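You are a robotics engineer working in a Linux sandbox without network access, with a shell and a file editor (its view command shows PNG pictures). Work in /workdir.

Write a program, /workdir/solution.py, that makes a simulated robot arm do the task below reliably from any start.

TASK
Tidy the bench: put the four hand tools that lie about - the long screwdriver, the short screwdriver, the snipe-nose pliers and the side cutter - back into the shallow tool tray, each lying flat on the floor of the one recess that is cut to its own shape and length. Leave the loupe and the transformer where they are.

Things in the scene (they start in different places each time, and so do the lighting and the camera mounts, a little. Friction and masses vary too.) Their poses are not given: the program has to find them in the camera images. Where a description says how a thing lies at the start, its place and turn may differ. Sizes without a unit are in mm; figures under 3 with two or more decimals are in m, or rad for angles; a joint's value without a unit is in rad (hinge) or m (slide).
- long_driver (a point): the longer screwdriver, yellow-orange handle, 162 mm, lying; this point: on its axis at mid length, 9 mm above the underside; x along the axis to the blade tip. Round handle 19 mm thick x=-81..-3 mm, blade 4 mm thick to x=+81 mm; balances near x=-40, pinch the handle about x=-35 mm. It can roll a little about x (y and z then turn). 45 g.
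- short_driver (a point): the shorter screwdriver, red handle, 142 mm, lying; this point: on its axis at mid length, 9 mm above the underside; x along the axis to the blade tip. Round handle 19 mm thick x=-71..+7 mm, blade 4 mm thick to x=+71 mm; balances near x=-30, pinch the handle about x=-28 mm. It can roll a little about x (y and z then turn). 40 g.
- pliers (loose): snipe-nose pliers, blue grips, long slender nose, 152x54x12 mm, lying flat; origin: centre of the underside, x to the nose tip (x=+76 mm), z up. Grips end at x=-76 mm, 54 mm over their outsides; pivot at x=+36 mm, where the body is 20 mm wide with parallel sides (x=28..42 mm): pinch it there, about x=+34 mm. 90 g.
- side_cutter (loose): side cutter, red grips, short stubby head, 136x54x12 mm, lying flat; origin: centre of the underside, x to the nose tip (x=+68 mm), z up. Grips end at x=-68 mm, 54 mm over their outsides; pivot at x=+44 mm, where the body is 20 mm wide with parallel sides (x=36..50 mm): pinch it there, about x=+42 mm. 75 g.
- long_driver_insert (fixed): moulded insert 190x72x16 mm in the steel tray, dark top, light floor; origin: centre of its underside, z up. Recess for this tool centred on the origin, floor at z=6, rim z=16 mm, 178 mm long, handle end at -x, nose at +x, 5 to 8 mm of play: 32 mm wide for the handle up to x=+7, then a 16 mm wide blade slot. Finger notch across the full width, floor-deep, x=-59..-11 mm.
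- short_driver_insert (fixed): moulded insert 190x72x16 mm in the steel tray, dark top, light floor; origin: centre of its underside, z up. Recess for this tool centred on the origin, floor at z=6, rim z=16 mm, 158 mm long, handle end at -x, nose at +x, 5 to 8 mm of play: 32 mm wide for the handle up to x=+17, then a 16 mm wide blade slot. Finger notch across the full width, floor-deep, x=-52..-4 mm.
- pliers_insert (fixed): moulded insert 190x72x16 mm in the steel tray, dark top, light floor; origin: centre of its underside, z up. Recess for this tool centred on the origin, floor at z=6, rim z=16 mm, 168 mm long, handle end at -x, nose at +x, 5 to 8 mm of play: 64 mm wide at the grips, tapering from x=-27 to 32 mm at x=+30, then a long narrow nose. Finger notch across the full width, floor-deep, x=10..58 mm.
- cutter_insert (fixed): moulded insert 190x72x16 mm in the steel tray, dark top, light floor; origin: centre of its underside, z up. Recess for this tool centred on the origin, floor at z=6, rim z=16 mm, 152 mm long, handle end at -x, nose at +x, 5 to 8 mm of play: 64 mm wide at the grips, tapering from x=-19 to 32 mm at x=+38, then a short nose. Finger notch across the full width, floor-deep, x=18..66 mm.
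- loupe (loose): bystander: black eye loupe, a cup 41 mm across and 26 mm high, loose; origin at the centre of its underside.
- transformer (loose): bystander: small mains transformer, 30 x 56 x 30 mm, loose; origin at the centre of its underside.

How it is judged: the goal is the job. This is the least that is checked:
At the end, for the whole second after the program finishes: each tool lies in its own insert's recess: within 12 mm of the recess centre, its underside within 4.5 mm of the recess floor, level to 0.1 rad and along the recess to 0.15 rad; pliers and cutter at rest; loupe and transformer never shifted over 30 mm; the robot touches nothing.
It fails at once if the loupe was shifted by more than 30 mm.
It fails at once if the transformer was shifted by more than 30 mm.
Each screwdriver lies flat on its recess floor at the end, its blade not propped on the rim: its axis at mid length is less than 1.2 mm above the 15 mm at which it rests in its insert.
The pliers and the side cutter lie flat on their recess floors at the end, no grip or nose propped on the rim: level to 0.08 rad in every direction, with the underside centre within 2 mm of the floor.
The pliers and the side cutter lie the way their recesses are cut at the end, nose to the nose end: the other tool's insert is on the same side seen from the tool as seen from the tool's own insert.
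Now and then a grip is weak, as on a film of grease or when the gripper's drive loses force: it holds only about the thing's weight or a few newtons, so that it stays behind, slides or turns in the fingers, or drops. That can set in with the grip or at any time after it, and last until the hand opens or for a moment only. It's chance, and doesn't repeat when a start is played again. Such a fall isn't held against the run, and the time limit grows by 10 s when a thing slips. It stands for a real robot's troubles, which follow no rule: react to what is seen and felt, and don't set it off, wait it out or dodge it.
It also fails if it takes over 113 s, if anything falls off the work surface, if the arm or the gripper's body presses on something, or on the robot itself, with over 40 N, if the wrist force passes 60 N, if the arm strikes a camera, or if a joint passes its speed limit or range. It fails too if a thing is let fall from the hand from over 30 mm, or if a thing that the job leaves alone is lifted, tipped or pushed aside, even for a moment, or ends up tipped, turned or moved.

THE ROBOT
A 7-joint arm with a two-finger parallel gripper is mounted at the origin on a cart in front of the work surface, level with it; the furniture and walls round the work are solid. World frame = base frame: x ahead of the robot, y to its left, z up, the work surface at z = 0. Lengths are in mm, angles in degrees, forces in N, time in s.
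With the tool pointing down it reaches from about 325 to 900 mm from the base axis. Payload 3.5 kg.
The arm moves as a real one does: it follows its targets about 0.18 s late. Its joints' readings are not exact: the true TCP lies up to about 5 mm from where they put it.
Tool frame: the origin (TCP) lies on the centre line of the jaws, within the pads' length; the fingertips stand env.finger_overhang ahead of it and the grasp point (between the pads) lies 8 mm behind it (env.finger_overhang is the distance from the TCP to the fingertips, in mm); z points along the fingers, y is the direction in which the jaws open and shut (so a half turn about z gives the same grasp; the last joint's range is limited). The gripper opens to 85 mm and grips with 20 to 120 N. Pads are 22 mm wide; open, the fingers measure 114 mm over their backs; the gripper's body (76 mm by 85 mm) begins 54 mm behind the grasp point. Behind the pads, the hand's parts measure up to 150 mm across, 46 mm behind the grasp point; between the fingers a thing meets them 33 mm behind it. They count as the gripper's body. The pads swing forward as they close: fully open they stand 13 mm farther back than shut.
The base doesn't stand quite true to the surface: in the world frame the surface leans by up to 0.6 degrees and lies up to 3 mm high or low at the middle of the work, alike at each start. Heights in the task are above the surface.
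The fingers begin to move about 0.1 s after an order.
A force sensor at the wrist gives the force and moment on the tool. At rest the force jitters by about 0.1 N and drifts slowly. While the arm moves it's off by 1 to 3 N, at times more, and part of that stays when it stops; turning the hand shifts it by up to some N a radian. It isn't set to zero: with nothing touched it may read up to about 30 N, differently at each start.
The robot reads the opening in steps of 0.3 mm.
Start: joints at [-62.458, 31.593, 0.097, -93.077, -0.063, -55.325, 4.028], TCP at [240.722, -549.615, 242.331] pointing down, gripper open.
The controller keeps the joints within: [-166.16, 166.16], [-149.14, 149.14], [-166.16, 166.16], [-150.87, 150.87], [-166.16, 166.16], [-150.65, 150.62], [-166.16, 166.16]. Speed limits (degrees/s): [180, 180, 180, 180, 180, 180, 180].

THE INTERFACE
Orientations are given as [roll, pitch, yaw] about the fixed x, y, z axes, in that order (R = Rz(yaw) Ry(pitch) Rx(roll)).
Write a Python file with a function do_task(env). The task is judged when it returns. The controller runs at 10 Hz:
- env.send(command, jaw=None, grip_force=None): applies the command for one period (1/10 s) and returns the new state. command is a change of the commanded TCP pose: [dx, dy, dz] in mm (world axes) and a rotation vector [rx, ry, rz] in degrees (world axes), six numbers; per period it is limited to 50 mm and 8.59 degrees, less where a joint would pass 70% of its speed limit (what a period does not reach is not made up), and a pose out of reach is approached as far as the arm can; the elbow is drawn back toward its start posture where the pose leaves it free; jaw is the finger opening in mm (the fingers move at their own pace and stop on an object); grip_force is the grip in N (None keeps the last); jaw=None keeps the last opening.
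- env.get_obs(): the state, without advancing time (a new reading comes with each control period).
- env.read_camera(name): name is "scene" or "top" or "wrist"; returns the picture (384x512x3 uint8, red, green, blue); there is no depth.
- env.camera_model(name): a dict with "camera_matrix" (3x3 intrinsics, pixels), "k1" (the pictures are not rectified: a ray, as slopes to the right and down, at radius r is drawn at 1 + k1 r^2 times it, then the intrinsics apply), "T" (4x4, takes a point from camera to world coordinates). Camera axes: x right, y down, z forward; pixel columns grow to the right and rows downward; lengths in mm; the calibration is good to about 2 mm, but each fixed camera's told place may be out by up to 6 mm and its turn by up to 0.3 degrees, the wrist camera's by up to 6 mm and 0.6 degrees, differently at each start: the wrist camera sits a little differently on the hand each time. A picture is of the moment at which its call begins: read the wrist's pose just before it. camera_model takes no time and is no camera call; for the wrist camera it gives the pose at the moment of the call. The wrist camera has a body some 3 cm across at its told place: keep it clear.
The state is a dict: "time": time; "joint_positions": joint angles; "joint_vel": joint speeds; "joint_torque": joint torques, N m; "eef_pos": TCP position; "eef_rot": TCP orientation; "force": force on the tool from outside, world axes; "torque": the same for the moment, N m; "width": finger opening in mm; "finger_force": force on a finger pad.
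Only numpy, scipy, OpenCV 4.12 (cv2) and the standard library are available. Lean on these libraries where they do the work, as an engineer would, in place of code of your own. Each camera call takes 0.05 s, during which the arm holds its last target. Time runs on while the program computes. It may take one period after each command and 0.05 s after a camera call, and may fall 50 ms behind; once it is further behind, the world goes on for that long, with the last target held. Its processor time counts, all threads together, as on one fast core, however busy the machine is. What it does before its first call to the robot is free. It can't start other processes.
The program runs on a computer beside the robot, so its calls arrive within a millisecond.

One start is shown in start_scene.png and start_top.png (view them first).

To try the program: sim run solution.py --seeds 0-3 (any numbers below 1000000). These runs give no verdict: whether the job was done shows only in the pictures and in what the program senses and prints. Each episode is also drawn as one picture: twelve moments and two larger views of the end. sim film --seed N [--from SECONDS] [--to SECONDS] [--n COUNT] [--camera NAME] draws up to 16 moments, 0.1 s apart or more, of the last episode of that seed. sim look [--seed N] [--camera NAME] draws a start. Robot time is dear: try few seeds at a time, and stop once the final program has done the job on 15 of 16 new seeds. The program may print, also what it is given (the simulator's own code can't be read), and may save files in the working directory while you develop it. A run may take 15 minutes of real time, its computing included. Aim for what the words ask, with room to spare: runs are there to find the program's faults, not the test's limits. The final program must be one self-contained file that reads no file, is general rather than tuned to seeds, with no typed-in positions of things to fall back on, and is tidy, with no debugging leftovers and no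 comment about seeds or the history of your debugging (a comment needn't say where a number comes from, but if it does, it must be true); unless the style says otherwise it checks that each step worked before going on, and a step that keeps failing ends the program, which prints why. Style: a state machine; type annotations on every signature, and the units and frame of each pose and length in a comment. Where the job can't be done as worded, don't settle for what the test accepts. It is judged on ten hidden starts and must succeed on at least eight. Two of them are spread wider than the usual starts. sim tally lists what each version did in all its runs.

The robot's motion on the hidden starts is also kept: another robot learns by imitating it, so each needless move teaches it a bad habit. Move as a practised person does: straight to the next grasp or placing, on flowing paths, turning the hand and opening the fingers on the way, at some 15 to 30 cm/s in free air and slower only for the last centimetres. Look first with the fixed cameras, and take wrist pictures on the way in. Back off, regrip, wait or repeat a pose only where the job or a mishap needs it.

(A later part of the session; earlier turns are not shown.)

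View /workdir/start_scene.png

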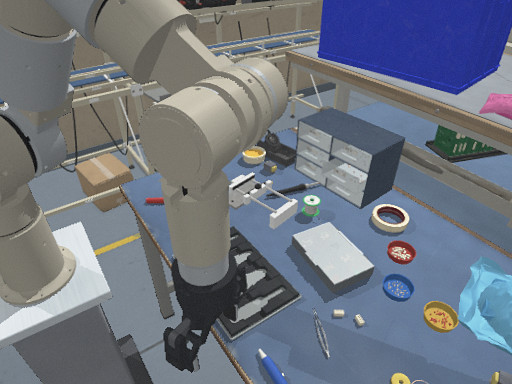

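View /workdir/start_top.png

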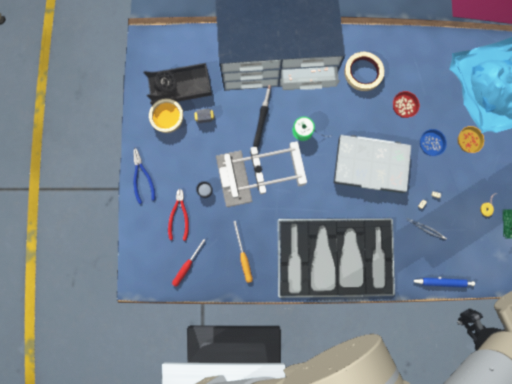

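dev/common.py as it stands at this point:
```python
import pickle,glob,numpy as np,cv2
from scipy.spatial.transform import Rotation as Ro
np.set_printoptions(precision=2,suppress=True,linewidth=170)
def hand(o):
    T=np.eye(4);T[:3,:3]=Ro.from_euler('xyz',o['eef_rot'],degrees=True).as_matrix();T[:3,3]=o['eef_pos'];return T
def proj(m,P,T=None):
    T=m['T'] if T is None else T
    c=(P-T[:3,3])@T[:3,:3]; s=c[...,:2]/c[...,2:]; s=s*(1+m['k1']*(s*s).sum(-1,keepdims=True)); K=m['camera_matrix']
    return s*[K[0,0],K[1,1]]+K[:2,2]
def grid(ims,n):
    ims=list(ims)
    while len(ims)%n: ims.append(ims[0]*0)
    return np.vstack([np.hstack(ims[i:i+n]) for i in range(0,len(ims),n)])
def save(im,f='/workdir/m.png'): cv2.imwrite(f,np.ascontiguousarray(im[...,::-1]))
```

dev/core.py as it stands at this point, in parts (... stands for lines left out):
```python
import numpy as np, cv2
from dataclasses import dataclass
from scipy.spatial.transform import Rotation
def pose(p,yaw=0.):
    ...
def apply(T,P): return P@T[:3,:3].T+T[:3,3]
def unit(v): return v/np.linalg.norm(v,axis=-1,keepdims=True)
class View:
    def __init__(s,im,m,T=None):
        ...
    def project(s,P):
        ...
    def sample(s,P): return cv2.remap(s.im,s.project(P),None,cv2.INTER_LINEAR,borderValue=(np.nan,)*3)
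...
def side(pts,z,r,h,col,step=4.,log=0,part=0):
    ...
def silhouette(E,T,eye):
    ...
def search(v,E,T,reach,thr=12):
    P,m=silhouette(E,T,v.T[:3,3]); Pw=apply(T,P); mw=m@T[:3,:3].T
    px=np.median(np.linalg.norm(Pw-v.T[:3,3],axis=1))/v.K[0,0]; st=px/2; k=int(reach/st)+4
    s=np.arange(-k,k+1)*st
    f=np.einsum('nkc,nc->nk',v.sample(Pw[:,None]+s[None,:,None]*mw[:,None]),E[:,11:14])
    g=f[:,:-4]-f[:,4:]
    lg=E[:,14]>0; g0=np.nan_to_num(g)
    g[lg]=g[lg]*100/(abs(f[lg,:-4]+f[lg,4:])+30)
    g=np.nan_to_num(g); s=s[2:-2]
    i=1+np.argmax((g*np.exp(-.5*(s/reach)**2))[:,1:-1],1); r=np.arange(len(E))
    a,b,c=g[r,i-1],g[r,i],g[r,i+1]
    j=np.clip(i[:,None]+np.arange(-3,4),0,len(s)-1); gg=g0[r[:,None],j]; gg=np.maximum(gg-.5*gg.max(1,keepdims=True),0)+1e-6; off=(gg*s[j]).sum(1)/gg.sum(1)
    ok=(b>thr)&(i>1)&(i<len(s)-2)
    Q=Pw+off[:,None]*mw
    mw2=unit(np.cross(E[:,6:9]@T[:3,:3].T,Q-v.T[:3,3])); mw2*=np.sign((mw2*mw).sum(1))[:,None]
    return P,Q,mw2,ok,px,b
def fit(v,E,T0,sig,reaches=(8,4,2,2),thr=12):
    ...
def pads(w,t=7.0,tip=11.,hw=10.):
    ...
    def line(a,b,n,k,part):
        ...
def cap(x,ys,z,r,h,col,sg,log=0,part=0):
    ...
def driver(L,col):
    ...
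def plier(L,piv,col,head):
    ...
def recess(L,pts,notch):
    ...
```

```bash
cd /workdir; cat > solution.py <<'E'
"""Put two screwdrivers, the pliers and the side cutter into their recesses in the tool tray.

The top camera gives the layout.  The wrist camera, calibrated on the finger pads, refines the
poses of tool and tray on the way in, watches the tool in the fingers and checks each placing.

Lengths are in mm, angles in degrees, forces in N and times in s, unless a comment says otherwise.
A pose is a 4x4 matrix that takes points from the thing's own frame to the frame named beside it.
  world frame: the robot's base; x ahead, y left, z up, the bench at z = 0.
  hand frame:  origin at the TCP; z along the fingers, y along the jaws' travel.
  tool frame:  origin on the underside, below the pinch point; x to the nose, z up.
  tray frame:  origin amid the four inserts, on their underside; x to the nose end, z up.
A station is a hand pose as [x, y, z, yaw, pitch] in the world frame; pitch 0 points straight down.
"""
from __future__ import annotations

import itertools
from dataclasses import dataclass
from enum import Enum, auto
from typing import Any, Callable, NamedTuple, Sequence

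import cv2
import numpy as np
from scipy.spatial.transform import Rotation

cv2.setNumThreads(1)

Array = np.ndarray
Table = Sequence[Sequence[float]]

PERIOD = 0.1                              # s, one control tick
START_TCP = (240.722, -549.615, 242.331)  # mm, world: the commanded TCP at the start
WORK_CENTRE, WORK_SPAN = (560.0, -60.0), (560.0, 1100.0)  # mm, world x and y: the area searched
MIN_RADIUS = 345.0                        # mm from the base axis: nearest the hand may come
MAX_TWIST = 155.0                         # degrees of hand yaw from its bearing off the base axis

INSERT_PITCH = 73.0                       # mm, tray y: from one insert to the next
FLOOR_Z, RIM_Z = 6.0, 16.0                # mm, tray z: floor and rim of a recess
TRAY_HALF = (100.0, 152.0)                # mm, tray x and y: half its outer size

SPEED = 240.0                             # mm/s, mean of a free stroke
TURN_RATE = 50.0                          # degrees/s, mean of a free stroke
FEEL_SPEED = 11.0                         # mm/s, when feeling for a surface
HOVER_Z = 112.0                           # mm, world: TCP height that clears the bench's clutter
OVERVIEW_Z = 175.0                        # mm, world: TCP height that shows the whole tray
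CARRY_Z, CARRY_HIGH_Z = 38.0, 90.0        # mm, world: carried tool's underside; over tall clutter
PILE_Z = 32.0                             # mm, world: above the tray and any tool that lies about
SLOW_ZONE = 12.0                          # mm, the last part of a descent
TIP_CLEARANCE = 3.0                       # mm, fingertips above the underside of the tool gripped
RELEASE_GAP = 0.8                         # mm, tool above the recess floor when it is let go

JAW_OPEN, JAW_WIDE, JAW_RELEASE = 34.0, 44.0, 29.0  # mm: to grasp; a tool astray; in the notch
HELD_WIDTH = (12.0, 23.0)                 # mm, opening read with a tool in the fingers
GRIP_FORCE = 60.0                         # N
CONTACT_FORCE = 6.0                       # N, upward, that counts as a touch
MAX_TRIES = 5                             # grasps or searches for one tool


class TaskError(Exception):
    """A step that cannot be done; the message says why."""


# ---------------------------------------------------------------------------------- geometry

def pose_of(position: Sequence[float], yaw: float = 0.0, pitch: float = 0.0,
            roll: float = 0.0) -> Array:
    """Pose from a position (mm) and angles (degrees), both in the parent frame."""
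    pose = np.eye(4)
    pose[:3, :3] = Rotation.from_euler("xyz", [roll, pitch, yaw], degrees=True).as_matrix()
    pose[:3, 3] = position
    return pose


def station_of(pose: Array) -> Array:
    """Position (mm) of a pose, and yaw and pitch (degrees) of its x axis, in its parent frame."""
    return np.r_[pose[:3, 3], np.degrees([np.arctan2(pose[1, 0], pose[0, 0]),
                                          -np.arcsin(np.clip(pose[2, 0], -1, 1))])]


def moved(pose: Array, points: Array) -> Array:
    """Points (mm) taken from a pose's own frame to its parent frame."""
    return points @ pose[:3, :3].T + pose[:3, 3]


def unit(vectors: Array) -> Array:
    return vectors / np.linalg.norm(vectors, axis=-1, keepdims=True)


def placed(points: Array, stations: Array) -> Array:
    """World x, y (mm) of a level thing's own points at each station: (stations, points, 2)."""
    spots = (stations[:, 0] + 1j * stations[:, 1])[:, None] + np.outer(
        np.exp(1j * np.radians(stations[:, 3])), points[:, 0] + 1j * points[:, 1])
    return np.stack([spots.real, spots.imag], axis=-1)


def ease(seconds: float) -> Array:
    """Progress 0..1 at each tick of a stroke that starts and ends at rest."""
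    t = np.linspace(0, 1, max(2, round(seconds / PERIOD)) + 1)
    return t * t * (3 - 2 * t)


def tip_reach(width: float, overhang: float) -> float:
    """Hand z (mm) of the fingertips at an opening (mm): the pads swing on 57 mm links."""
    return overhang - 56.8 + float(np.sqrt(57.15 ** 2 - (width / 2 - 6) ** 2))


# ------------------------------------------------------------------------------------ shapes

# Weights on red, green and blue whose sum is larger inside a part than around it.
RED, ORANGE, BLUE = (1.0, -1.0, 0.0), (1.0, 0.0, -1.0), (-1.2, 0.0, 0.8)
STEEL, LIGHT, DARK = (1.0, 0.0, -0.4), (1 / 3,) * 3, (-1 / 3,) * 3
Colour = tuple[float, float, float]


class Outline(NamedTuple):
    """Edge samples of a thing, one to a row, in its own frame (mm)."""
    centre: Array   # on the axis of a round part, or at mid height of an upright face
    normal: Array   # outward
    tangent: Array
    radius: Array   # of a round part
    rise: Array     # half the height of an upright face; negative for the wall of a hollow
    colour: Array


def joined(parts: Sequence[Outline]) -> Outline:
    return Outline(*(np.concatenate(column) for column in zip(*parts)))


def edge(start: Sequence[float], end: Sequence[float], normal: Sequence[float], count: int,
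         colour: Colour, rise: float = 0.0) -> Outline:
    """A straight edge between two points (mm, own frame)."""
    centre = np.linspace(start, end, count)
    rows = np.ones((count, 1))
    return Outline(centre, rows * normal, rows * unit(centre[-1] - centre[0]),
                   np.zeros(count), np.full(count, rise), rows * colour)


def flanks(table: Table, z: float, colour: Colour, rise: float = 0.0, step: float = 4.0,
           inward: bool = False) -> Outline:
    """The pair of edges, mirrored in y, along rows of (x, y, radius) (mm, own frame)."""
    x, y, radius = np.array(table, float).T
    xs = np.arange(x[0] + step / 2, x[-1], step)
    slope = (np.interp(xs + 1, x, y) - np.interp(xs - 1, x, y)) / 2
    one, zero = np.ones_like(xs), np.zeros_like(xs)
    return joined([Outline(np.c_[xs, side * np.interp(xs, x, y), z * one],
                           unit(np.c_[-slope, side * one, zero]) * (-1 if inward else 1),
                           unit(np.c_[one, side * slope, zero]), np.interp(xs, x, radius),
                           rise * one, np.outer(one, colour)) for side in (1, -1)])


def shifted(outline: Outline, offset: Sequence[float]) -> Outline:
    return outline._replace(centre=outline.centre + offset)


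@dataclass(frozen=True, eq=False)
class Tool:
    name: str
    colour: Colour    # of its handle or grips
    pinch: float      # mm, from mid length toward the nose
    outline: Outline  # tool frame
    recess: Outline   # insert's frame: as the tray frame, but centred on the insert
    opening: Array    # rows of (x, half width) of the recess, mm, insert's frame

    @property
    def rim(self) -> Array:
        """Points (mm, tool frame) around the tool."""
        return self.outline.centre + self.outline.normal * self.outline.radius[:, None]


def recess_outline(length: float, walls: Sequence[Table], notch: tuple[float, float]) -> Outline:
    """Edges of a recess's light floor; walls are rows of (x, half width), mm, insert's frame."""
    middle, depth = (FLOOR_Z + RIM_Z) / 2, (FLOOR_Z - RIM_Z) / 2
    sides = joined([flanks([(x, y, 0) for x, y in wall], middle, LIGHT, depth, 6.0)
                    for wall in walls])
    in_notch = (sides.centre[:, 0] > notch[0]) & (sides.centre[:, 0] < notch[1])
    sides.centre[in_notch, 2], sides.rise[in_notch] = FLOOR_Z, 0.0
    half, butt = length / 2, walls[0][0][1] - 9
    return joined([sides,
                   edge((-half, -butt, middle), (-half, butt, middle), (-1, 0, 0), 6, LIGHT, depth),
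                   edge((half, -3, middle), (half, 3, middle), (1, 0, 0), 4, LIGHT, depth)])


def screwdriver(name: str, colour: Colour, length: float, pinch: float,
                notch: tuple[float, float]) -> Tool:
    """Lengths in mm; x is counted from mid length, as in the insert's frame."""
    butt, tip = -length / 2, length / 2
    handle = [(butt + x, 0, r) for x, r in ((3, 8.2), (8, 9.1), (18, 8.0), (30, 9.0), (45, 9.4),
                                            (58, 9.2), (66, 7.9), (76, 5.4))]
    outline = joined([
        flanks(handle, 9, colour),
        flanks([(butt + 82, 0, 2), (tip - 4, 0, 2)], 9, STEEL, step=6.0),
        edge((butt, -4, 9), (butt, 4, 9), (-1, 0, 0), 5, colour, 5),
        edge((butt + 77, -3.5, 9), (butt + 77, 3.5, 9), (1, 0, 0), 4, colour, 3),
        edge((tip, -0.7, 9), (tip, 0.7, 9), (1, 0, 0), 2, STEEL)])
    walls = [[(butt + 1, 16), (butt + 79, 16)], [(butt + 93, 8), (tip + 3, 8)]]
    opening = np.array([(butt - 8, 16), (butt + 87, 16), (butt + 88, 8), (tip + 8, 8)])
    return Tool(name, colour, pinch, shifted(outline, (-pinch, 0, 0)),
                recess_outline(length + 16, walls, notch), opening)


def pivot_tool(name: str, colour: Colour, length: float, pinch: float, head: Table,
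               nose_wall: Table, notch: tuple[float, float]) -> Tool:
    """Lengths in mm; head and nose_wall are rows of (x from mid length, half width)."""
    butt, tip = -length / 2, length / 2
    grip = [(butt + x, y, r) for x, y, r in ((5, 18.2, 4.7), (19, 21.4, 4.7), (35, 22.3, 4.7),
                                             (51, 20.8, 4.5), (67, 17.6, 4.3), (83, 11.6, 4.0),
                                             (101, 5.1, 3.7))]
    outline = joined([
        flanks(grip, 6, colour, step=5.0),
        flanks(grip[:-1], 6, colour, step=5.0, inward=True),
        flanks([(x, y, 0) for x, y in head], 6, STEEL, 4),
        *(edge((butt, 17 * side, 6), (butt, 19 * side, 6), (-1, 0, 0), 3, colour, 1)
          for side in (1, -1)),
        edge((tip - 1.4, -0.7, 6), (tip - 1.4, 0.7, 6), (1, 0, 0), 2, STEEL, 2)])
    wall = [(butt + 4, 32), (butt + 49, 32), (butt + 73, 26.7), (butt + 106, 16), *nose_wall]
    opening = np.array([(butt - 8, 32), *wall, (tip + 8, 5)])
    return Tool(name, colour, pinch, shifted(outline, (-pinch, 0, 0)),
                recess_outline(length + 16, [wall], notch), opening)


TOOLS = (
    screwdriver("long screwdriver", ORANGE, 162, -35, (-59, -11)),
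    screwdriver("short screwdriver", RED, 142, -28, (-52, -4)),
    pivot_tool("pliers", BLUE, 152, 34, [(29, 8.8), (40, 9.0), (58, 6.0), (74, 2.1)],
               [(48, 14.2), (78, 8.9)], (10, 58)),
    pivot_tool("side cutter", RED, 136, 42, [(37, 8.7), (49, 9.0), (58, 7.0), (66, 3.2)],
               [(56, 15.2), (70, 11.7)], (18, 66)),
)


def slot_y(slot: int) -> float:
    """Tray y (mm) of an insert, counted from the left."""
    return (1.5 - slot) * INSERT_PITCH


def tray_outline(order: Sequence[Tool]) -> Outline:
    """Edges of the four recess floors (tray frame), the tools' order given from the left."""
    return joined([shifted(tool.recess, (0, slot_y(slot), 0)) for slot, tool in enumerate(order)])


def pad_outline(width: float, tip: float) -> Outline:
    """Edges of the finger pads (hand frame) at an opening (mm), the tips at hand z = tip (mm)."""
    parts = []
    for side in (1, -1):
        y = side * width / 2
        parts += [edge((10, y + side, tip), (10, y + 6 * side, tip), (1, 0, 1), 5, DARK),
                  edge((7, y, tip), (-7, y, tip), (0, -side, 0), 8, DARK),
                  edge((-10, y, tip - 4), (-10, y, tip - 27), (0, -side, 0), 10, DARK)]
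    return joined(parts)


def hand_hulls(width: float, tip: float) -> list[Array]:
    """Corners (mm, hand frame) of convex pieces that cover the hand in the wrist picture."""
    y = width / 2
    finger = [(11, y, tip), (11, y + 9, tip), (11, y + 15, tip - 10), (11, y + 15, tip - 38),
              (11, y, tip - 38)]
    links = [(12, y + 3, tip - 46), (12, y + 32, tip - 46), (18, 8, -76), (18, 68, -76)]
    palm = [(31, 0, -86), (31, 45, -86), (31, 0, -95), (31, 45, -95)]
    return [np.vstack([np.multiply(piece, (1, side, 1)), np.multiply(piece, (-1, side, 1))])
            for piece in (finger, links, palm) for side in (1, -1)]


# ------------------------------------------------------------------------------------ vision

class View(NamedTuple):
    image: Array   # red, green, blue as floats; NaN where the hand is in the way
    matrix: Array  # intrinsics, pixels
    k1: float
    pose: Array    # of the camera (mm), in the frame that the view is used in

    def project(self, points: Array) -> Array:
        """Pixels of points (mm, the view's frame)."""
        local = (points - self.pose[:3, 3]) @ self.pose[:3, :3]
        slope = local[..., :2] / np.maximum(local[..., 2:], 1.0)
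        slope *= 1 + self.k1 * np.minimum((slope ** 2).sum(-1, keepdims=True), 1.5)
        return (slope * self.matrix.diagonal()[:2] + self.matrix[:2, 2]).astype(np.float32)

    def sample(self, points: Array) -> Array:
        """Colours at a grid of points (mm, the view's frame); NaN where they are not seen."""
        return cv2.remap(self.image, self.project(points), None, cv2.INTER_LINEAR,
                         borderValue=(np.nan,) * 3)

    def within(self, frame: Array) -> View:
        """The same view for use in the frame with the given pose (mm, the view's frame)."""
        return self._replace(pose=np.linalg.inv(frame) @ self.pose)


class Grid(NamedTuple):
    """A level raster whose rows run along the x and whose columns along the y of its pose."""
    pose: Array            # of its centre, mm, world
    span: Sequence[float]  # mm, along its x and y
    cell: float            # mm

    @property
    def shape(self) -> Array:
        return np.round(np.divide(self.span, self.cell)).astype(int)

    def points(self, cells: Array) -> Array:
        """World points (mm) of (row, column) pairs."""
        local = (cells - (self.shape - 1) / 2) * self.cell
        return local @ self.pose[:3, :2].T + self.pose[:3, 3]

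    def cells(self, spots: Array) -> Array:
        """Nearest (row, column) pairs of world x, y (mm)."""
        local = (spots - self.pose[:2, 3]) @ self.pose[:2, :2] / self.cell
        return np.clip(np.rint(local + (self.shape - 1) / 2), 0, self.shape - 1).astype(int)

    def picture(self, view: View) -> Array:
        """The view drawn on the raster; black where it shows nothing."""
        return np.nan_to_num(view.sample(self.points(np.indices(self.shape).transpose(1, 2, 0))))


def spread(*sigmas: float) -> Array:
    """Pose covariance from deviations along (mm) and about (degrees) the parent x, y, z."""
    return np.diag(np.r_[sigmas[:3], np.radians(sigmas[3:])] ** 2)


class Fit(NamedTuple):
    pose: Array           # mm, in the frame of the view
    covariance: Array     # shift (mm) and turn (rad) along the axes of that frame
    support: float = 0.0  # share of the visible edge samples that the picture bears out
    seen: float = 0.0     # share of the edge samples that are visible


def find_edges(view: View, outline: Outline, pose: Array,
               reach: float) -> tuple[Array, Array, Array, Array, Array, float]:
    """Look for each edge sample within reach (mm) of where the pose (view's frame) puts it.

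    Returns the silhouette (mm, own frame), the edge points found and their outward normals
    (mm, view's frame), which samples were found, which are visible, and a pixel's size (mm).
    """
    eye = view.within(pose).pose[:3, 3]
    across = unit(np.cross(outline.tangent, outline.centre - eye))
    across *= np.sign((across * outline.normal).sum(1))[:, None]
    model = outline.centre + across * outline.radius[:, None]
    model[:, 2] += outline.rise * np.sign(across[:, 2])
    pixel = float(np.median(np.linalg.norm(model - eye, axis=1)) / view.matrix[0, 0])

    count = int(2 * reach / pixel) + 4
    offsets = np.arange(-count, count + 1) * pixel / 2
    points, normals = moved(pose, model), across @ pose[:3, :3].T
    colours = view.sample(points[:, None] + offsets[:, None] * normals[:, None])
    level, light = np.einsum("nkc,nc->nk", colours, outline.colour), colours.mean(2)
    drop, offsets = level[:, :-4] - level[:, 4:], offsets[2:-2]
    visible = np.isfinite(drop[:, count - 3:count]).all(1)
    contrast = np.nan_to_num(drop / (light[:, :-4] + light[:, 4:] + 30))

    rows = np.arange(len(points))
    best = np.argmax(contrast * np.exp(-0.5 * (offsets / reach) ** 2), axis=1)
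    found = visible & (contrast[rows, best] > 0.08) & (best > 0) & (best < len(offsets) - 1)
    near = np.clip(best[:, None] + np.arange(-3, 4), 0, len(offsets) - 1)
    peak = np.nan_to_num(drop)[rows[:, None], near]
    peak = np.maximum(peak - 0.5 * peak.max(1, keepdims=True), 0) + 1e-6
    points = points + normals * np.average(offsets[near], axis=1, weights=peak)[:, None]
    return model, points, normals, found, visible, pixel


def fit_outline(view: View, outline: Outline, pose: Array, covariance: Array,
                reaches: Sequence[float]) -> Fit:
    """Refine a pose (mm, view's frame) on the picture's edges, searching ever shorter reaches."""
    prior, change, fitted = np.linalg.inv(covariance), np.zeros(6), pose.copy()
    for reach in reaches:
        model, points, normals, found, visible, pixel = find_edges(view, outline, fitted, reach)
        for scale in np.maximum(0.7 * pixel, reach / np.array([1.5, 3.0, 6.0])):
            current = moved(fitted, model)
            error = ((points - current) * normals).sum(1)
            jacobian = np.c_[normals, np.cross(current - fitted[:3, 3], normals)]
            weighted = jacobian.T * (found / (1 + (error / scale) ** 2) ** 2 / pixel ** 2)
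            information = prior + weighted @ jacobian
            change += np.linalg.solve(information, weighted @ error - prior @ change)
            fitted[:3, 3] = pose[:3, 3] + change[:3]
            fitted[:3, :3] = Rotation.from_rotvec(change[3:]).as_matrix() @ pose[:3, :3]
    error = ((points - moved(fitted, model)) * normals).sum(1)
    agree = found & (np.abs(error) < max(1.0, 0.8 * pixel))
    return Fit(fitted, np.linalg.inv(information), agree.sum() / max(visible.sum(), 1),
               visible.mean())


def colour_map(picture: Array, colour: Colour) -> Array:
    """How surely (0..1) each pixel shows a colour, in light or in shade."""
    red, green, blue = np.moveaxis(picture, 2, 0)
    if colour == STEEL:
        level = np.log(np.maximum(red - 0.3 * blue, 0) + 15)
        return np.clip(cv2.morphologyEx(level, cv2.MORPH_TOPHAT, np.ones((11, 11))) / 0.7, 0, 1)
    if colour == RED:
        level = ((red - np.maximum(green, blue)) / (red + 15) - 0.25) / 0.2
        level = np.minimum(level, (0.3 - (green - blue) / (red + 15)) / 0.1)
    elif colour == ORANGE:
        level = (np.minimum(green - blue, 3 * (red - green)) / (red + 15) - 0.12) / 0.15
    else:
        level = ((blue - green) / (blue + 8) - 0.38) / 0.1
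    return np.clip(level, 0, 1)


def detect_tool(view: View, tool: Tool, grid: Grid) -> Array | None:
    """Level pose (mm, world) at which a tool best matches the colours on a world-aligned grid."""
    picture, outline = grid.picture(view), tool.outline
    margin = int(180 / grid.cell)
    paint, steel = (np.pad(colour_map(picture, colour), margin) for colour in (tool.colour, STEEL))
    painted = (outline.colour == tool.colour).all(1)
    inside = outline.centre + outline.normal * np.maximum(outline.radius - 4, 0)[:, None]
    inside -= outline.normal * 2.5 * (outline.radius == 0)[:, None]
    outside = tool.rim + 4.5 * outline.normal

    # Each guess puts the first painted sample on a painted pixel, at one of the headings.
    headings = np.arange(-180.0, 180.0, 4.0)
    turns = np.outer(headings, (0, 0, 0, 1))
    anchors = np.flatnonzero(paint > 0.6)
    if not anchors.size:
        return None
    anchor, turn = (a.ravel() for a in np.meshgrid(anchors, np.arange(len(headings))))

    def mean_at(layer: Array, points: Array) -> Array:
        steps = np.rint(placed(points - inside[0], turns) / grid.cell).astype(int)
        return layer.ravel()[anchor[:, None] + (steps @ (layer.shape[1], 1))[turn]].mean(1)

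    for stride, keep in ((13, 4000), (1, 1000)):
        score = mean_at(paint, inside[painted][::stride]) - mean_at(paint, outside[::stride])
        kept = np.argsort(-score)[:keep]
        anchor, turn, score = anchor[kept], turn[kept], score[kept]
    best = np.argmax(score + 0.4 * (mean_at(steel, inside[~painted])
                                    - mean_at(steel, outside[~painted])))
    if score[best] < 0.35:
        return None
    spot = grid.points(np.subtract(np.unravel_index(anchor[best], paint.shape), margin))
    return pose_of(spot, headings[turn[best]]) @ pose_of(-inside[0])


def detect_tray(view: View) -> tuple[Fit, tuple[Tool, ...]]:
    """The tray's pose (mm, world) and its inserts' order from the left, from the top view."""
    slot_cells, length_cells = 16, 41
    cell = INSERT_PITCH / slot_cells
    along, across = (np.arange(n) * cell - (n - 1) * cell / 2 for n in (length_cells, slot_cells))
    floors = [np.clip((np.interp(along, *tool.opening.T, left=-9, right=-9)[:, None]
                       - np.abs(across)) / cell + 0.5, 0, 1).astype(np.float32) for tool in TOOLS]
    orders = list(itertools.permutations(range(4)))
    guesses = []
    for heading in np.arange(-39.0, 40.0, 3.0):
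        grid = Grid(pose_of((*WORK_CENTRE, RIM_Z), heading), WORK_SPAN, cell)
        grey = np.log(grid.picture(view)[..., 0] + 15)
        match = np.array([cv2.matchTemplate(grey, floor, cv2.TM_CCOEFF_NORMED) for floor in floors])
        width = match.shape[2] - 3 * slot_cells
        slots = np.array([match[:, :, (3 - slot) * slot_cells:][:, :, :width] for slot in range(4)])
        row, column = np.unravel_index(slots.max(1).sum(0).argmax(), slots.shape[2:])
        centre = grid.points(np.array([row + (length_cells - 1) / 2, column + 2 * slot_cells - 0.5]))
        guesses += [(slots[range(4), order, row, column].sum(), heading, centre, order)
                    for order in orders]
    guesses.sort(key=lambda guess: -guess[0])
    _, heading, centre, _ = guesses[0]
    start = pose_of((*centre[:2], 2.0), heading)
    likely = [tuple(TOOLS[i] for i in guess[3]) for guess in guesses if guess[1] == heading][:4]
    return max(((fit_outline(view, tray_outline(order), start, spread(6, 6, 2, 0.3, 0.3, 3),
                             (6, 4, 3)), order) for order in likely), key=lambda f: f[0].support)


class Clutter:
    """What the top view shows on the bench besides tray and tools, as distances to keep."""

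    def __init__(self, view: View, tray: Array, tools: dict[Tool, Array]) -> None:
        """The poses of tray and tools are in mm, world, as the top view gives them."""
        self.grid = Grid(pose_of((*WORK_CENTRE, 25.0)), WORK_SPAN, 2.5)
        self.shift = np.zeros(2)  # mm, world x, y: from the top camera's places to the hand's
        red, _, blue = np.moveaxis(self.grid.picture(view), 2, 0)
        redness = (red + 5) / (blue + 5)
        mat_redness, mat_blue = np.median(redness[redness < 0.65]), np.median(blue[redness < 0.65])
        mat = ((redness < mat_redness + 0.17) & (blue > 0.3 * mat_blue)).astype(np.uint8)
        outlines, _ = cv2.findContours(cv2.morphologyEx(mat, cv2.MORPH_OPEN, np.ones((3, 3))),
                                       cv2.RETR_EXTERNAL, cv2.CHAIN_APPROX_SIMPLE)
        bench = cv2.fillConvexPoly(np.zeros_like(mat),
                                   cv2.convexHull(max(outlines, key=cv2.contourArea)), 1)
        things = cv2.erode(bench, np.ones((15, 15))) & (1 - mat)
        corners = np.array(list(itertools.product((-1, 1), (-1, 1), (0,)))) * (*TRAY_HALF, 0)
        for points in (moved(tray, corners), *(moved(p, t.rim) for t, p in tools.items())):
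            hull = cv2.convexHull(self.grid.cells(points[:, :2])[:, ::-1].astype(np.int32))
            cv2.polylines(cv2.fillConvexPoly(things, hull, 0), [hull], True, 0, 5)
        _, labels, stats, _ = cv2.connectedComponentsWithStats(things)
        area = (stats[:, cv2.CC_STAT_AREA] * self.grid.cell ** 2)[labels] * things  # mm^2
        # Things no larger than the loupe or the transformer are low enough to be passed over.
        self.tall = self._distances(area > 2600)
        self.low = self._distances((area > 500) & (area <= 2600))
        self.brink = self._distances(bench == 0)

    def _distances(self, mask: Array) -> Array:
        return cv2.distanceTransform((~mask).astype(np.uint8), cv2.DIST_L2, 3) * self.grid.cell

    def room(self, layer: Array, points: Array, stations: Array) -> Array:
        """Least distance (mm) from a layer's things to points (tool frame), at each station."""
        cells = self.grid.cells(placed(points, stations) - self.shift)
        return layer[cells[..., 0], cells[..., 1]].min(1)


class Cameras:
    """Takes the pictures and keeps the wrist camera's place on the hand."""

    def __init__(self, env: Any, arm: Arm) -> None:
        self.env, self.arm = env, arm
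        self.told_mount = np.linalg.inv(arm.pose) @ env.camera_model("wrist")["T"]  # mm, hand
        self.pad_offsets: list[Array] = []  # mm, hand: pads as seen, less where they should be

    def take(self, name: str) -> View:
        """A view in the world frame, by the camera's told pose."""
        model = self.env.camera_model(name)
        return View(self.env.read_camera(name).astype(np.float32), model["camera_matrix"],
                    model["k1"], model["T"])

    def calibrate(self) -> None:
        """Measure the wrist camera's place on the finger pads, which must be wide open."""
        view = self.take("wrist")._replace(pose=self.told_mount)
        pads = pad_outline(self.arm.width, self.arm.tip)
        starts = [pose_of((x, y, 0)) for x, y in itertools.product((-8, -4, 0, 4, 8), repeat=2)]
        loose = spread(6, 6, 4, 0.01, 0.01, 0.01)
        start = pose_of(self.pad_offsets[-1]) if self.pad_offsets else max(
            (fit_outline(view, pads, start, loose, (3, 1.5)) for start in starts),
            key=lambda fit: fit.support).pose
        fit = fit_outline(view, pads, start, loose, (1.5, 1.0))
        if fit.support > 0.7:
            self.pad_offsets.append(fit.pose[:3, 3])

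    def wrist(self) -> tuple[View, Array]:
        """A calibrated wrist view (world frame) and the hand's pose (mm, world) at its moment."""
        view = self.take("wrist")
        hand = view.pose @ np.linalg.inv(self.told_mount)
        mount = pose_of(-np.median(self.pad_offsets, axis=0)) @ self.told_mount
        view = view._replace(image=cv2.GaussianBlur(view.image, (3, 3), 0.6), pose=hand @ mount)
        for hull in hand_hulls(self.arm.width, self.arm.tip):
            pixels = np.rint(view.project(moved(hand, hull))).astype(np.int32)
            cv2.fillConvexPoly(view.image, cv2.convexHull(pixels), (np.nan,) * 3)
        return view, hand


# ------------------------------------------------------------------------------------ motion

class Arm:
    """Moves the hand by strokes, which add up where they overlap and so flow into each other."""

    def __init__(self, env: Any) -> None:
        self.env = env
        self.state = env.get_obs()
        self.sent = np.r_[START_TCP, self.state["eef_rot"][2], 0.0]  # station last commanded
        self.steps = np.zeros((0, 5))                                # station changes to come
        self.jaw: float | None = None                                # mm, opening ordered
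        self.free_force = float(self.state["force"][2])              # N, world z, untouched
        self.ticks = 0

    @property
    def pose(self) -> Array:
        """The hand's pose as read (mm, world)."""
        return pose_of(self.state["eef_pos"], *self.state["eef_rot"][::-1])

    @property
    def width(self) -> float:
        return float(self.state["width"])

    @property
    def tip(self) -> float:
        """Hand z (mm) of the fingertips."""
        return tip_reach(self.width, self.env.finger_overhang)

    @property
    def goal(self) -> Array:
        """The station at which the strokes under way will end."""
        return self.sent + self.steps.sum(0)

    @property
    def time_left(self) -> float:
        return len(self.steps) * PERIOD

    @property
    def push(self) -> float:
        """Force (N) with which something bears up against the hand."""
        return float(self.state["force"][2]) - self.free_force

    def follow(self, path: Array, lead: float | None = None) -> None:
        """Add a stroke, a station to a tick: now, or lead (s) before the others end."""
        first = 0 if lead is None else max(0, len(self.steps) - round(lead / PERIOD))
        last = first + len(path) - 1
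        self.steps = np.pad(self.steps, ((0, max(0, last - len(self.steps))), (0, 0)))
        self.steps[first:last] += np.diff(path, axis=0)

    def glide(self, goal: Array, seconds: float | None = None, lead: float | None = None) -> None:
        """Add the straight stroke that makes the motion end at a station."""
        change = goal - self.goal
        if seconds is None:
            seconds = 0.4 + max(np.linalg.norm(change[:3]) / SPEED,
                                np.abs(change[3:]).max() / TURN_RATE)
        self.follow(np.outer(ease(seconds), change), lead)

    def glide_to_height(self, z: float, seconds: float | None = None,
                        lead: float | None = None) -> None:
        """Add the upright stroke that makes the TCP end at world z (mm)."""
        self.glide(np.r_[self.goal[:2], z, self.goal[3:]], seconds, lead)

    def creep_down(self, depth: float) -> None:
        """Go on down by depth (mm), slowly enough to stop at a touch."""
        ticks = max(1, round(depth / FEEL_SPEED / PERIOD))
        self.follow(np.outer(np.linspace(0, -depth, ticks + 1), (0, 0, 1, 0, 0)), lead=0.1)

    def brake(self) -> None:
        """Give up the strokes under way and come to rest within a few ticks."""
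        self.steps = self.steps[:1] * np.array([[0.5], [0.2]]) if len(self.steps) else self.steps

    def ease_off(self) -> None:
        """Stop pressing: bring the target back to just above where the hand has got to."""
        self.steps = np.array([[0, 0, self.state["eef_pos"][2] + 0.5 - self.sent[2], 0, 0]])
        self.step()

    def step(self) -> None:
        """Run one tick."""
        target = self.sent + self.steps[:1].sum(0)
        before, after = (Rotation.from_euler("xyz", [180, station[4], station[3]], degrees=True)
                         for station in (self.sent, target))
        command = np.r_[target[:3] - self.sent[:3], (after * before.inv()).as_rotvec(degrees=True)]
        if abs(self.push) < CONTACT_FORCE / 2 or self.sent[2] > HOVER_Z - 20:
            self.free_force += 0.2 * self.push
        self.state = self.env.send(command, jaw=self.jaw, grip_force=GRIP_FORCE)
        self.sent, self.steps = target, self.steps[1:]
        self.ticks += 1

    def finish(self) -> None:
        """Run the strokes under way to their end."""
        while self.time_left:
            self.step()


def withdrawal(tool: Tool, start: Array, tray: Array, clutter: Clutter) -> float:
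    """How far (mm) a tool at a station must be drawn back so that its nose is free to rise."""
    distances = np.arange(0.0, 95.0, 5.0)
    heading = np.radians(start[3])
    stations = start - np.outer(distances, (np.cos(heading), np.sin(heading), 0, 0, 0))
    room = clutter.room(clutter.tall, tool.rim[tool.rim[:, 0] > 15], stations)
    if room[0] >= 8:
        return 0.0
    on_tray = (np.abs((placed(tool.rim, stations) - tray[:2, 3]) @ tray[:2, :2]) < TRAY_HALF).all(2)
    blocked = on_tray.any(1) | (clutter.room(clutter.low, tool.rim, stations) < 6)
    return float(distances[np.argmax(np.minimum(room, 14) * (np.cumsum(blocked) == 0))])


def carry_path(tool: Tool, start: Array, end: Array, clutter: Clutter) -> tuple[Array, float]:
    """Stations of a level curve that takes a tool round the clutter, and the height to use.

    The height is the tool's underside (mm, world z).  The curve also keeps the tool over the
    bench and, where a small detour will do, away from the bystanders, in case it should fall.
    """
    body = np.vstack([tool.rim[::3], tool.rim[-1:], list(itertools.product((-11, 11), (-26, 26), (0,)))])
    back_start, back_end = (-np.array([np.cos(yaw), np.sin(yaw), 0, 0, 0])
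                            for yaw in np.radians([start[3], end[3]]))
    ends_room = clutter.room(clutter.tall, body, np.array([start, end])).min()
    u = np.linspace(0, 1, 41)[:, None]
    options = []
    for out, back, into in itertools.product((back_start, back_end), range(0, 300, 40),
                                             range(0, 200, 40)):
        path = (start + (end - start) * u + 3 * u * (1 - u) ** 2 * out * back
                + 3 * u ** 2 * (1 - u) * back_end * into)
        along = np.r_[0, np.cumsum(np.linalg.norm(np.diff(path[:, :2], axis=0), axis=1) + 1e-6)]
        tall, low, brink = (clutter.room(layer, body, path)
                            for layer in (clutter.tall, clutter.low, clutter.brink))
        too_near = np.hypot(path[:, 0], path[:, 1]).min() < MIN_RADIUS
        fouls = tall.min() < min(12.0, ends_room - 1)
        risk = (np.maximum(22 - tall, 0) * 0.1 + np.maximum(15 - low, 0) * 0.08
                + np.maximum(15 - brink, 0) * 0.15)
        options.append((too_near, fouls, along[-1] * (1 + risk.mean()), path, along))
    _, fouls, _, path, along = min(options, key=lambda option: option[:3])
    progress = along[-1] * ease(0.4 + max(along[-1] / SPEED, abs(end[3] - start[3]) / TURN_RATE))
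    return (np.column_stack([np.interp(progress, along, column) for column in path.T]),
            CARRY_HIGH_Z if fouls else CARRY_Z)


# --------------------------------------------------------------------------------------- job

class State(Enum):
    SURVEY = auto()
    CHOOSE = auto()
    APPROACH = auto()
    DESCEND = auto()
    GRIP = auto()
    CARRY = auto()
    LOWER = auto()
    RELEASE = auto()
    SET_DOWN = auto()
    SEARCH = auto()
    INSPECT = auto()
    DONE = auto()


LYING = spread(6, 6, 3, 0.6, 0.6, 4)        # world: a tool on the bench, known roughly
ASTRAY = spread(6, 6, 10, 6, 6, 4)          # world: a tool that may lie on something
DRIFT = spread(0.7, 0.7, 0.4, 0.1, 0.1, 0.2)  # world: change from one wrist picture to the next
IN_FINGERS = spread(2, 0.7, 1, 0.3, 4, 1)   # hand: change of a held tool between pictures


class Job:
    """The state machine: each handler does one step, checks it and names the next state."""

    tray: Fit                  # world
    tray_from_top: Array       # pose, mm, world, as the top camera gives it
    order: tuple[Tool, ...]    # of the inserts, from the left
    clutter: Clutter
    tool: Tool                 # the one being worked on
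    sighting: Fit | None       # of that tool by the wrist camera, world
    gripped: Array             # pose of that tool just after the fingers closed, mm, hand
    held: Array                # its latest pose, mm, hand

    def __init__(self, env: Any) -> None:
        self.arm = Arm(env)
        self.cameras = Cameras(env, self.arm)
        self.lying: dict[Tool, Array] = {}  # poses (mm, world) of the tools not yet put away
        self.astray: list[Tool] = []        # tools that slipped or were not where expected
        self.tries = dict.fromkeys(TOOLS, 0)
        self.misses = 0                     # wrist pictures in a row without the held tool

    def run(self) -> None:
        handlers: dict[State, Callable[[], State]] = {
            State.SURVEY: self.survey, State.CHOOSE: self.choose, State.APPROACH: self.approach,
            State.DESCEND: self.descend, State.GRIP: self.grip, State.CARRY: self.carry,
            State.LOWER: self.lower, State.RELEASE: self.release, State.SET_DOWN: self.set_down,
            State.SEARCH: self.search, State.INSPECT: self.inspect}
        state = State.SURVEY
        while state is not State.DONE:
            state = handlers[state]()

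    # States.

    def survey(self) -> State:
        """Find tray, tools and clutter with the top camera."""
        for _ in range(3):
            view = self.cameras.take("top")
            tray, self.order = detect_tray(view)
            found = {tool: self.find_from_top(view, tool) for tool in TOOLS}
            missing = [tool.name for tool, pose in found.items() if pose is None]
            missing += ["tray"] * int(tray.support < 0.6)
            if not missing:
                self.lying, self.tray_from_top = found, tray.pose
                self.tray = Fit(tray.pose, spread(8, 8, 3, 0.6, 0.6, 1))
                self.clutter = Clutter(view, tray.pose, found)
                self.cameras.calibrate()
                return State.CHOOSE
        raise TaskError(f"the top camera does not show: {', '.join(missing)}")

    def choose(self) -> State:
        """Take a tool astray first, then the nearest to the tray; one that is hemmed in last."""
        if not self.lying:
            return State.INSPECT

        def rank(tool: Tool) -> tuple[bool, bool, float]:
            station = station_of(self.lying[tool])
            return (tool not in self.astray[-1:],
                    withdrawal(tool, station, self.tray.pose, self.clutter) > 20,
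                    float(np.linalg.norm(station[:2] - self.tray.pose[:2, 3])))

        self.tool = min(self.lying, key=rank)
        return State.APPROACH

    def approach(self) -> State:
        """Fly to above the tool, calibrating and sighting tray and tool on the way."""
        arm, self.sighting = self.arm, None
        self.count_try()
        arm.glide(self.hover_station())
        while arm.time_left > 0.45 or (arm.time_left and not self.sighting):
            calibrated = len(self.cameras.pad_offsets) >= 3
            if calibrated:
                arm.jaw = JAW_WIDE if self.wide_grasp() else JAW_OPEN
            arm.step()
            if arm.ticks % 3:
                continue
            if not calibrated:
                self.cameras.calibrate()
                continue
            view, _ = self.cameras.wrist()
            self.sight_tray(view)
            if self.sight_tool(view):
                arm.glide(self.hover_station())
                if arm.time_left < 0.75:
                    break
        if len(self.cameras.pad_offsets) < 3:
            raise TaskError("the wrist camera does not show the finger pads")
        if self.sighting or self.sight_tool(self.cameras.wrist()[0]):
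            return State.DESCEND
        return self.mishap("is not where it was seen", State.SEARCH)

    def descend(self) -> State:
        """Bring the fingers down on either side of the tool, steering by the wrist camera."""
        arm = self.arm
        arm.glide(self.hover_station(), max(arm.time_left, 0.3))
        self.plan_descent(self.grasp_station()[2], 0.45, careful=self.tool in self.astray)
        while arm.time_left:
            arm.step()
            if arm.push > CONTACT_FORCE:
                arm.ease_off()
            elif arm.ticks % 2 == 0 and arm.time_left > 0.45 and self.sight_tool(self.cameras.wrist()[0]):
                arm.glide(self.grasp_station(), 0.4)
        if arm.sent[2] > self.grasp_station()[2] + 9:
            return self.mishap("cannot be reached: the fingers came down on something", State.SEARCH)
        return State.GRIP

    def grip(self) -> State:
        """Close the fingers and see how the tool sits in them."""
        arm = self.arm
        arm.jaw = 0.0
        for tick in range(8):
            before = arm.width
            arm.step()
            if tick >= 2 and abs(arm.width - before) < 1:
                break
        if not self.feels_held():
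            return self.mishap("was not gripped firmly", State.SET_DOWN)
        view, hand = self.cameras.wrist()
        expected = np.linalg.inv(hand) @ self.sighting.pose
        station = station_of(expected)
        centred = pose_of((station[0], 0, station[2]), 0, station[4], 180)
        fit = fit_outline(view.within(hand), self.tool.outline, centred,
                          spread(1, 0.7, 0.5, 0.3, 0.7, 1), (3, 2, 1.5))
        if fit.support < 0.5:
            return self.mishap("is not seen in the fingers", State.SET_DOWN)
        self.gripped, self.held, self.misses = fit.pose, fit.pose, 0
        return State.CARRY

    def carry(self) -> State:
        """Lift the tool and take it round the clutter to above its recess."""
        arm = self.arm
        start, end = arm.goal, self.place_station()
        above_tool = (arm.pose[2, 3] - (arm.pose @ self.held)[2, 3])  # mm, TCP over its underside
        back = withdrawal(self.tool, start, self.tray.pose, self.clutter)
        if back:
            arm.glide_to_height(start[2] + 8, 0.4)
            heading = np.radians(start[3])
            arm.glide(arm.goal - back * np.array([np.cos(heading), np.sin(heading), 0, 0, 0]),
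                      0.4 + back / 120, lead=0.2)
        path, height = carry_path(self.tool, arm.goal, np.r_[end[:2], arm.goal[2], end[3:]],
                                  self.clutter)
        lift = max(height + above_tool, start[2] + 22)
        arm.glide_to_height(lift, 0.4 + (lift - start[2]) / 170, lead=0.2)
        arm.follow(path, lead=0.3)
        while arm.time_left > 0.35:
            arm.step()
            if not self.watch_load():
                return self.mishap("slipped on the way", State.SET_DOWN)
            end = self.place_station()
            arm.glide(np.r_[end[:2], lift, end[3:]], 0.3)
        return State.LOWER

    def lower(self) -> State:
        """Lower the tool to the floor of its recess."""
        arm = self.arm
        self.plan_descent(self.place_station()[2], 0.25, careful=self.slip() > 3)
        while arm.time_left:
            arm.step()
            if arm.push > CONTACT_FORCE:
                arm.ease_off()
            elif arm.time_left > 0.45:
                if not self.watch_load():
                    return self.mishap("slipped over its recess", State.SET_DOWN)
                arm.glide(self.place_station(), 0.4)
        return State.RELEASE

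    def release(self) -> State:
        """Let go, and check while rising that the tool lies in its recess."""
        arm = self.arm
        self.let_go()
        for tick in range(8):
            arm.step()
            if tick >= 3 and self.is_seated(self.cameras.wrist()[0], self.tool):
                self.put_away(self.tool)
                return State.CHOOSE
        self.lying[self.tool] = self.seat(self.tool)
        return self.mishap("does not lie right in its recess", State.SEARCH)

    def set_down(self) -> State:
        """After a slip: stop, put down whatever is still in the fingers, and open them."""
        arm = self.arm
        arm.brake()
        arm.step()
        underside = arm.goal[2] - arm.tip + TIP_CLEARANCE  # mm, world z, of a tool held level
        drop = underside - self.ground_height()
        if drop > 2:
            arm.glide_to_height(arm.goal[2] - drop + 2, 0.3 + drop / 100, lead=0.1)
        arm.creep_down(min(underside, self.ground_height()) + 1)
        while arm.time_left and arm.width > 5 and underside > TIP_CLEARANCE + 4:
            arm.step()
            if arm.push > 1.5 * CONTACT_FORCE:
                arm.ease_off()
        arm.steps = arm.steps[:0]
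        self.lying[self.tool] = pose_of((*arm.sent[:2], 0), arm.sent[3])
        if arm.width > 5:
            self.let_go()
        return State.SEARCH

    def search(self) -> State:
        """Find the tool again: from above where it was lost, else with the top camera."""
        arm, tool = self.arm, self.tool
        arm.brake()
        arm.glide_to_height(max(arm.goal[2], HOVER_Z))
        arm.jaw = JAW_OPEN
        last = station_of(self.lying[tool])
        for z in (HOVER_Z, OVERVIEW_Z + 50):
            arm.glide(self.view_station(last, z), lead=0.3)
            arm.finish()
            view, _ = self.cameras.wrist()
            fit = self.find_from_wrist(view, tool, last, 2.6 * z + 150)
            if fit:
                self.lying[tool] = fit.pose
                break
        else:
            arm.glide(np.r_[START_TCP, arm.goal[3], 0.0])
            arm.finish()
            pose = self.find_from_top(self.cameras.take("top"), tool)
            if pose is None:
                raise TaskError(f"the {tool.name} cannot be found")
            self.lying[tool] = pose
            return State.APPROACH
        if self.is_seated(view, tool):
            self.put_away(tool)
            return State.CHOOSE
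        return State.APPROACH

    def inspect(self) -> State:
        """Draw back to see the whole tray, and check all four tools once more."""
        arm = self.arm
        arm.glide(self.view_station(station_of(self.tray.pose), OVERVIEW_Z))
        arm.finish()
        doubtful = list(TOOLS)
        for _ in range(3):
            view, _ = self.cameras.wrist()
            doubtful = [tool for tool in doubtful if not self.is_seated(view, tool)]
            if not doubtful:
                return State.DONE
            arm.step()
        self.tool = doubtful[0]
        self.lying[self.tool] = self.seat(self.tool)
        self.count_try()
        return self.mishap("does not lie right in the end", State.SEARCH)

    # Bookkeeping.

    def count_try(self) -> None:
        self.tries[self.tool] += 1
        if self.tries[self.tool] > MAX_TRIES:
            raise TaskError(f"the {self.tool.name} is not put away after {MAX_TRIES} tries")

    def mishap(self, what: str, remedy: State) -> State:
        print(f"{self.arm.state['time']:.1f} s: the {self.tool.name} {what}")
        self.astray.append(self.tool)
        return remedy

    def put_away(self, tool: Tool) -> None:
        del self.lying[tool]

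    # Stations and motions.

    def seat(self, tool: Tool) -> Array:
        """Pose (mm, world) of a tool that lies in the middle of its recess."""
        return self.tray.pose @ pose_of((tool.pinch, slot_y(self.order.index(tool)), FLOOR_Z))

    def wide_grasp(self) -> bool:
        return False

    def grasp_station(self) -> Array:
        """Where the hand pinches the tool; it tilts only with a tool that lies aslant."""
        pose = self.lying[self.tool]
        station = station_of(pose @ pose_of((0, 0, self.arm.env.finger_overhang + TIP_CLEARANCE)))
        station[4] = np.clip(station[4], -15, 15) if abs(station[4]) > 3 else 0.0
        bearing = np.degrees(np.arctan2(station[1], station[0]))
        twist = (station[3] - bearing + 180) % 360 - 180
        if abs(twist) > MAX_TWIST or np.hypot(*station[:2]) < MIN_RADIUS - 20:
            raise TaskError(f"the {self.tool.name} lies where the hand cannot take it")
        station[3] = bearing + twist
        return station

    def hover_station(self) -> Array:
        grasp = self.grasp_station()
        return np.r_[grasp[:2], HOVER_Z, grasp[3:]]

    def place_station(self) -> Array:
        """Where the hand must be for the tool, as it sits in the fingers, to lie in its recess."""
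        held = station_of(self.held)
        pitch = held[4] if abs(held[4]) > 2.5 else 0.0
        seat = self.seat(self.tool)
        level_seat = pose_of(seat[:3, 3] + (0, 0, RELEASE_GAP), station_of(seat)[3])
        station = station_of(level_seat @ np.linalg.inv(pose_of(held[:3], held[3], pitch, 180)))
        station[2] = max(station[2], seat[2, 3] + self.arm.tip + 1.5 + 0.2 * abs(pitch))
        return station

    def view_station(self, spot: Array, z: float) -> Array:
        """The station at world z (mm) from which the wrist camera looks at another station."""
        heading = np.radians(spot[3])
        position = spot[:2] - 0.25 * (z - 60) * np.array([np.cos(heading), np.sin(heading)])
        position *= max(1.0, MIN_RADIUS / np.hypot(*position))
        return np.r_[position, z, spot[3], 0.0]

    def plan_descent(self, z: float, lead: float, careful: bool) -> None:
        """Take the TCP down to world z (mm), slowly at the end, and feeling its way if careful."""
        arm = self.arm
        slow = min(SLOW_ZONE * (1.4 if careful else 1.0), max(arm.goal[2] - z, 0.0))
        arm.glide_to_height(z + slow, 0.4 + (arm.goal[2] - z - slow) / 180, lead)
        if careful:
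            arm.creep_down(slow)
        else:
            arm.glide_to_height(z, 0.7, lead=0.3)

    def let_go(self) -> None:
        """Open the fingers a little and start to rise."""
        self.arm.jaw = JAW_RELEASE
        for _ in range(3):
            self.arm.step()
        if self.arm.width < HELD_WIDTH[1]:
            raise TaskError("the fingers do not open")
        self.arm.glide_to_height(HOVER_Z, 0.8)

    def ground_height(self) -> float:
        """World z (mm) down to which the held tool can surely go without meeting anything."""
        spots = placed(self.tool.rim, self.arm.goal[None])[0]
        in_tray = (spots - self.tray.pose[:2, 3]) @ self.tray.pose[:2, :2]
        near = [(np.abs(in_tray) < np.add(TRAY_HALF, 10)).all(1).any(),
                self.clutter.room(self.clutter.low, self.tool.rim, self.arm.goal[None])[0] < 10]
        for other, pose in self.lying.items():
            if other is not self.tool:
                gaps = spots[:, None] - moved(pose, other.rim)[:, :2]
                near.append(np.linalg.norm(gaps, axis=2).min() < 25)
        return PILE_Z if any(near) else 6.0

    # Sensing.

    def find_from_top(self, view: View, tool: Tool) -> Array | None:
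        """A tool's pose (mm, world) from the top view."""
        pose = detect_tool(view, tool, Grid(pose_of((*WORK_CENTRE, 8.0)), WORK_SPAN, 2.5))
        if pose is None:
            return None
        fit = fit_outline(view, tool.outline, pose, spread(3, 3, 0.5, 0.2, 0.2, 3), (4, 3))
        return fit.pose if fit.support > 0.5 else None

    def find_from_wrist(self, view: View, tool: Tool, near: Array, span: float) -> Fit | None:
        """A tool's pose (mm, world) within a square of span (mm) around a station."""
        astray = tool in self.astray
        fits = []
        for z in (8.0, 24.0) if astray else (8.0,):
            pose = detect_tool(view, tool, Grid(pose_of((*near[:2], z)), (span, span), 2.0))
            if pose is not None:
                fits.append(fit_outline(view, tool.outline, pose, ASTRAY if astray else LYING,
                                        (6, 4, 3, 2)))
        best = max(fits, key=lambda fit: fit.support * fit.seen, default=None)
        return best if best and best.support > 0.55 and best.seen > 0.6 else None

    def sight_tool(self, view: View) -> bool:
        """Update the pose of the tool to be grasped, if the view shows it."""
        tool, pose = self.tool, self.lying[self.tool]
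        if self.sighting:
            fit = fit_outline(view, tool.outline, pose, self.sighting.covariance + DRIFT, (4, 2, 2))
            if fit.support < 0.55 or fit.seen < 0.35:
                return False
        else:
            if np.isfinite(view.sample(moved(pose, tool.rim)[None])).mean() < 0.85:
                return False
            fit = self.find_from_wrist(view, tool, station_of(pose @ pose_of((-tool.pinch, 0, 0))), 220)
            if not fit:
                return False
        self.sighting, self.lying[tool] = fit, fit.pose
        return True

    def sight_tray(self, view: View) -> None:
        """Update the tray's pose, if the view shows enough of it."""
        outline = tray_outline(self.order)
        if np.isfinite(view.sample(moved(self.tray.pose, outline.centre)[None])).mean() < 0.4:
            return
        fit = fit_outline(view, outline, self.tray.pose, self.tray.covariance + DRIFT,
                          (3, 2) if self.tray.support else (14, 8, 4, 2))
        if fit.support > 0.55:
            self.tray = fit
            self.clutter.shift = (fit.pose - self.tray_from_top)[:2, 3]

    def feels_held(self) -> bool:
        return (HELD_WIDTH[0] < self.arm.width < HELD_WIDTH[1]
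                and self.arm.state["finger_force"] > 0.3 * GRIP_FORCE)

    def slip(self) -> float:
        """Farthest (mm) that any part of the held tool has moved in the hand since the grip."""
        change = moved(self.held, self.tool.rim) - moved(self.gripped, self.tool.rim)
        return float(np.linalg.norm(change, axis=1).max())

    def watch_load(self) -> bool:
        """Whether the tool is still fit to be placed; every other tick, sight it and the tray."""
        if not self.feels_held():
            return False
        if self.arm.ticks % 2 and not self.misses:
            return True
        view, hand = self.cameras.wrist()
        self.sight_tray(view)
        fit = fit_outline(view.within(hand), self.tool.outline, self.held, IN_FINGERS, (4, 2, 1.5))
        self.misses = self.misses + 1 if fit.support < 0.4 else 0
        if not self.misses:
            self.held = fit.pose
        return self.misses < 2 and self.slip() < 12

    def is_seated(self, view: View, tool: Tool) -> bool:
        """Whether the view shows a tool lying flat within the walls of its recess."""
        self.sight_tray(view)
        seat = self.seat(tool)
        fit = fit_outline(view, tool.outline, seat, spread(4, 3, 2, 1, 1, 2), (6, 4, 2, 2))
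        x, y, z = moved(np.linalg.inv(seat) @ fit.pose, tool.rim).T
        room = np.interp(x + tool.pinch, *tool.opening.T, left=-9, right=-9) - np.abs(y)
        return bool(fit.support > 0.45 and fit.seen > 0.4 and room.min() > -1.0
                    and (z - tool.rim[:, 2]).max() < 5.0)


def do_task(env: Any) -> None:
    try:
        Job(env).run()
        print("All four tools lie in their recesses.")
    except TaskError as error:
        print(f"Stopped: {error}.")
E
cat > dev/t_top.py <<'E'
from common import *
import sys,time; sys.path.insert(0,'/workdir')
import solution as S
m=pickle.load(open(sorted(glob.glob('data/s1*'))[0],'rb'))[1][0][2]
out=[]
rng=range(int(sys.argv[1]),int(sys.argv[2]))
for s in rng:
    im=cv2.imread(f'data/tops/{s}.png')[...,::-1].copy(); v=S.View(im.astype(np.float32),m['camera_matrix'],m['k1'],m['T'])
    t=time.process_time(); tr,order=S.detect_tray(v); t1=time.process_time()
    sup=[]; F={}
    for tool in S.TOOLS:
        p=S.detect_tool(v,tool,S.Grid(S.pose_of((*S.WORK_CENTRE,8.)),S.WORK_SPAN,2.5))
        if p is None: sup.append(-1); continue
        f=S.fit_outline(v,tool.outline,p,S.spread(3,3,.5,.2,.2,3),(4,3)); sup.append(f.support); F[tool]=f.pose
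    t2=time.process_time(); C=S.Clutter(v,tr.pose,F); t3=time.process_time()
    pic=C.grid.picture(v).astype(np.uint8); pic[C.tall==0]=(255,0,255); pic[C.low==0]=(0,255,255); pic[C.brink==0]//=3
    def dot(P,c):
        k=C.grid.cells(P[...,:2]).reshape(-1,2); pic[k[:,0],k[:,1]]=c
    dot(S.moved(tr.pose,S.tray_outline(order).centre),(255,0,0)); W=[]
    for tool,p in F.items():
        dot(S.moved(p,tool.rim),(0,255,0)); st=S.station_of(p); b=S.withdrawal(tool,st,tr.pose,C)
        st[:2]-=b*p[:2,0]; e=S.station_of(tr.pose@S.pose_of((tool.pinch,S.slot_y(order.index(tool)),6)))
        t4=time.process_time();path,h=S.carry_path(tool,st,e,C);t4=time.process_time()-t4; dot(path,(255,255,0)); W.append((b,h))
    print(s,round(tr.support,2),[t.name[:2] for t in order],np.array(sup),W,np.array([t1-t,t2-t1,t3-t2,t4]))
    out.append(cv2.resize(pic[::-1,::-1][:,60:380],None,fx=1.55,fy=1.55,interpolation=cv2.INTER_NEAREST))
save(grid(out,4))
E
python3 dev/t_top.py 0 30 && python3 dev/t_top.py 0 16 >/dev/null
```

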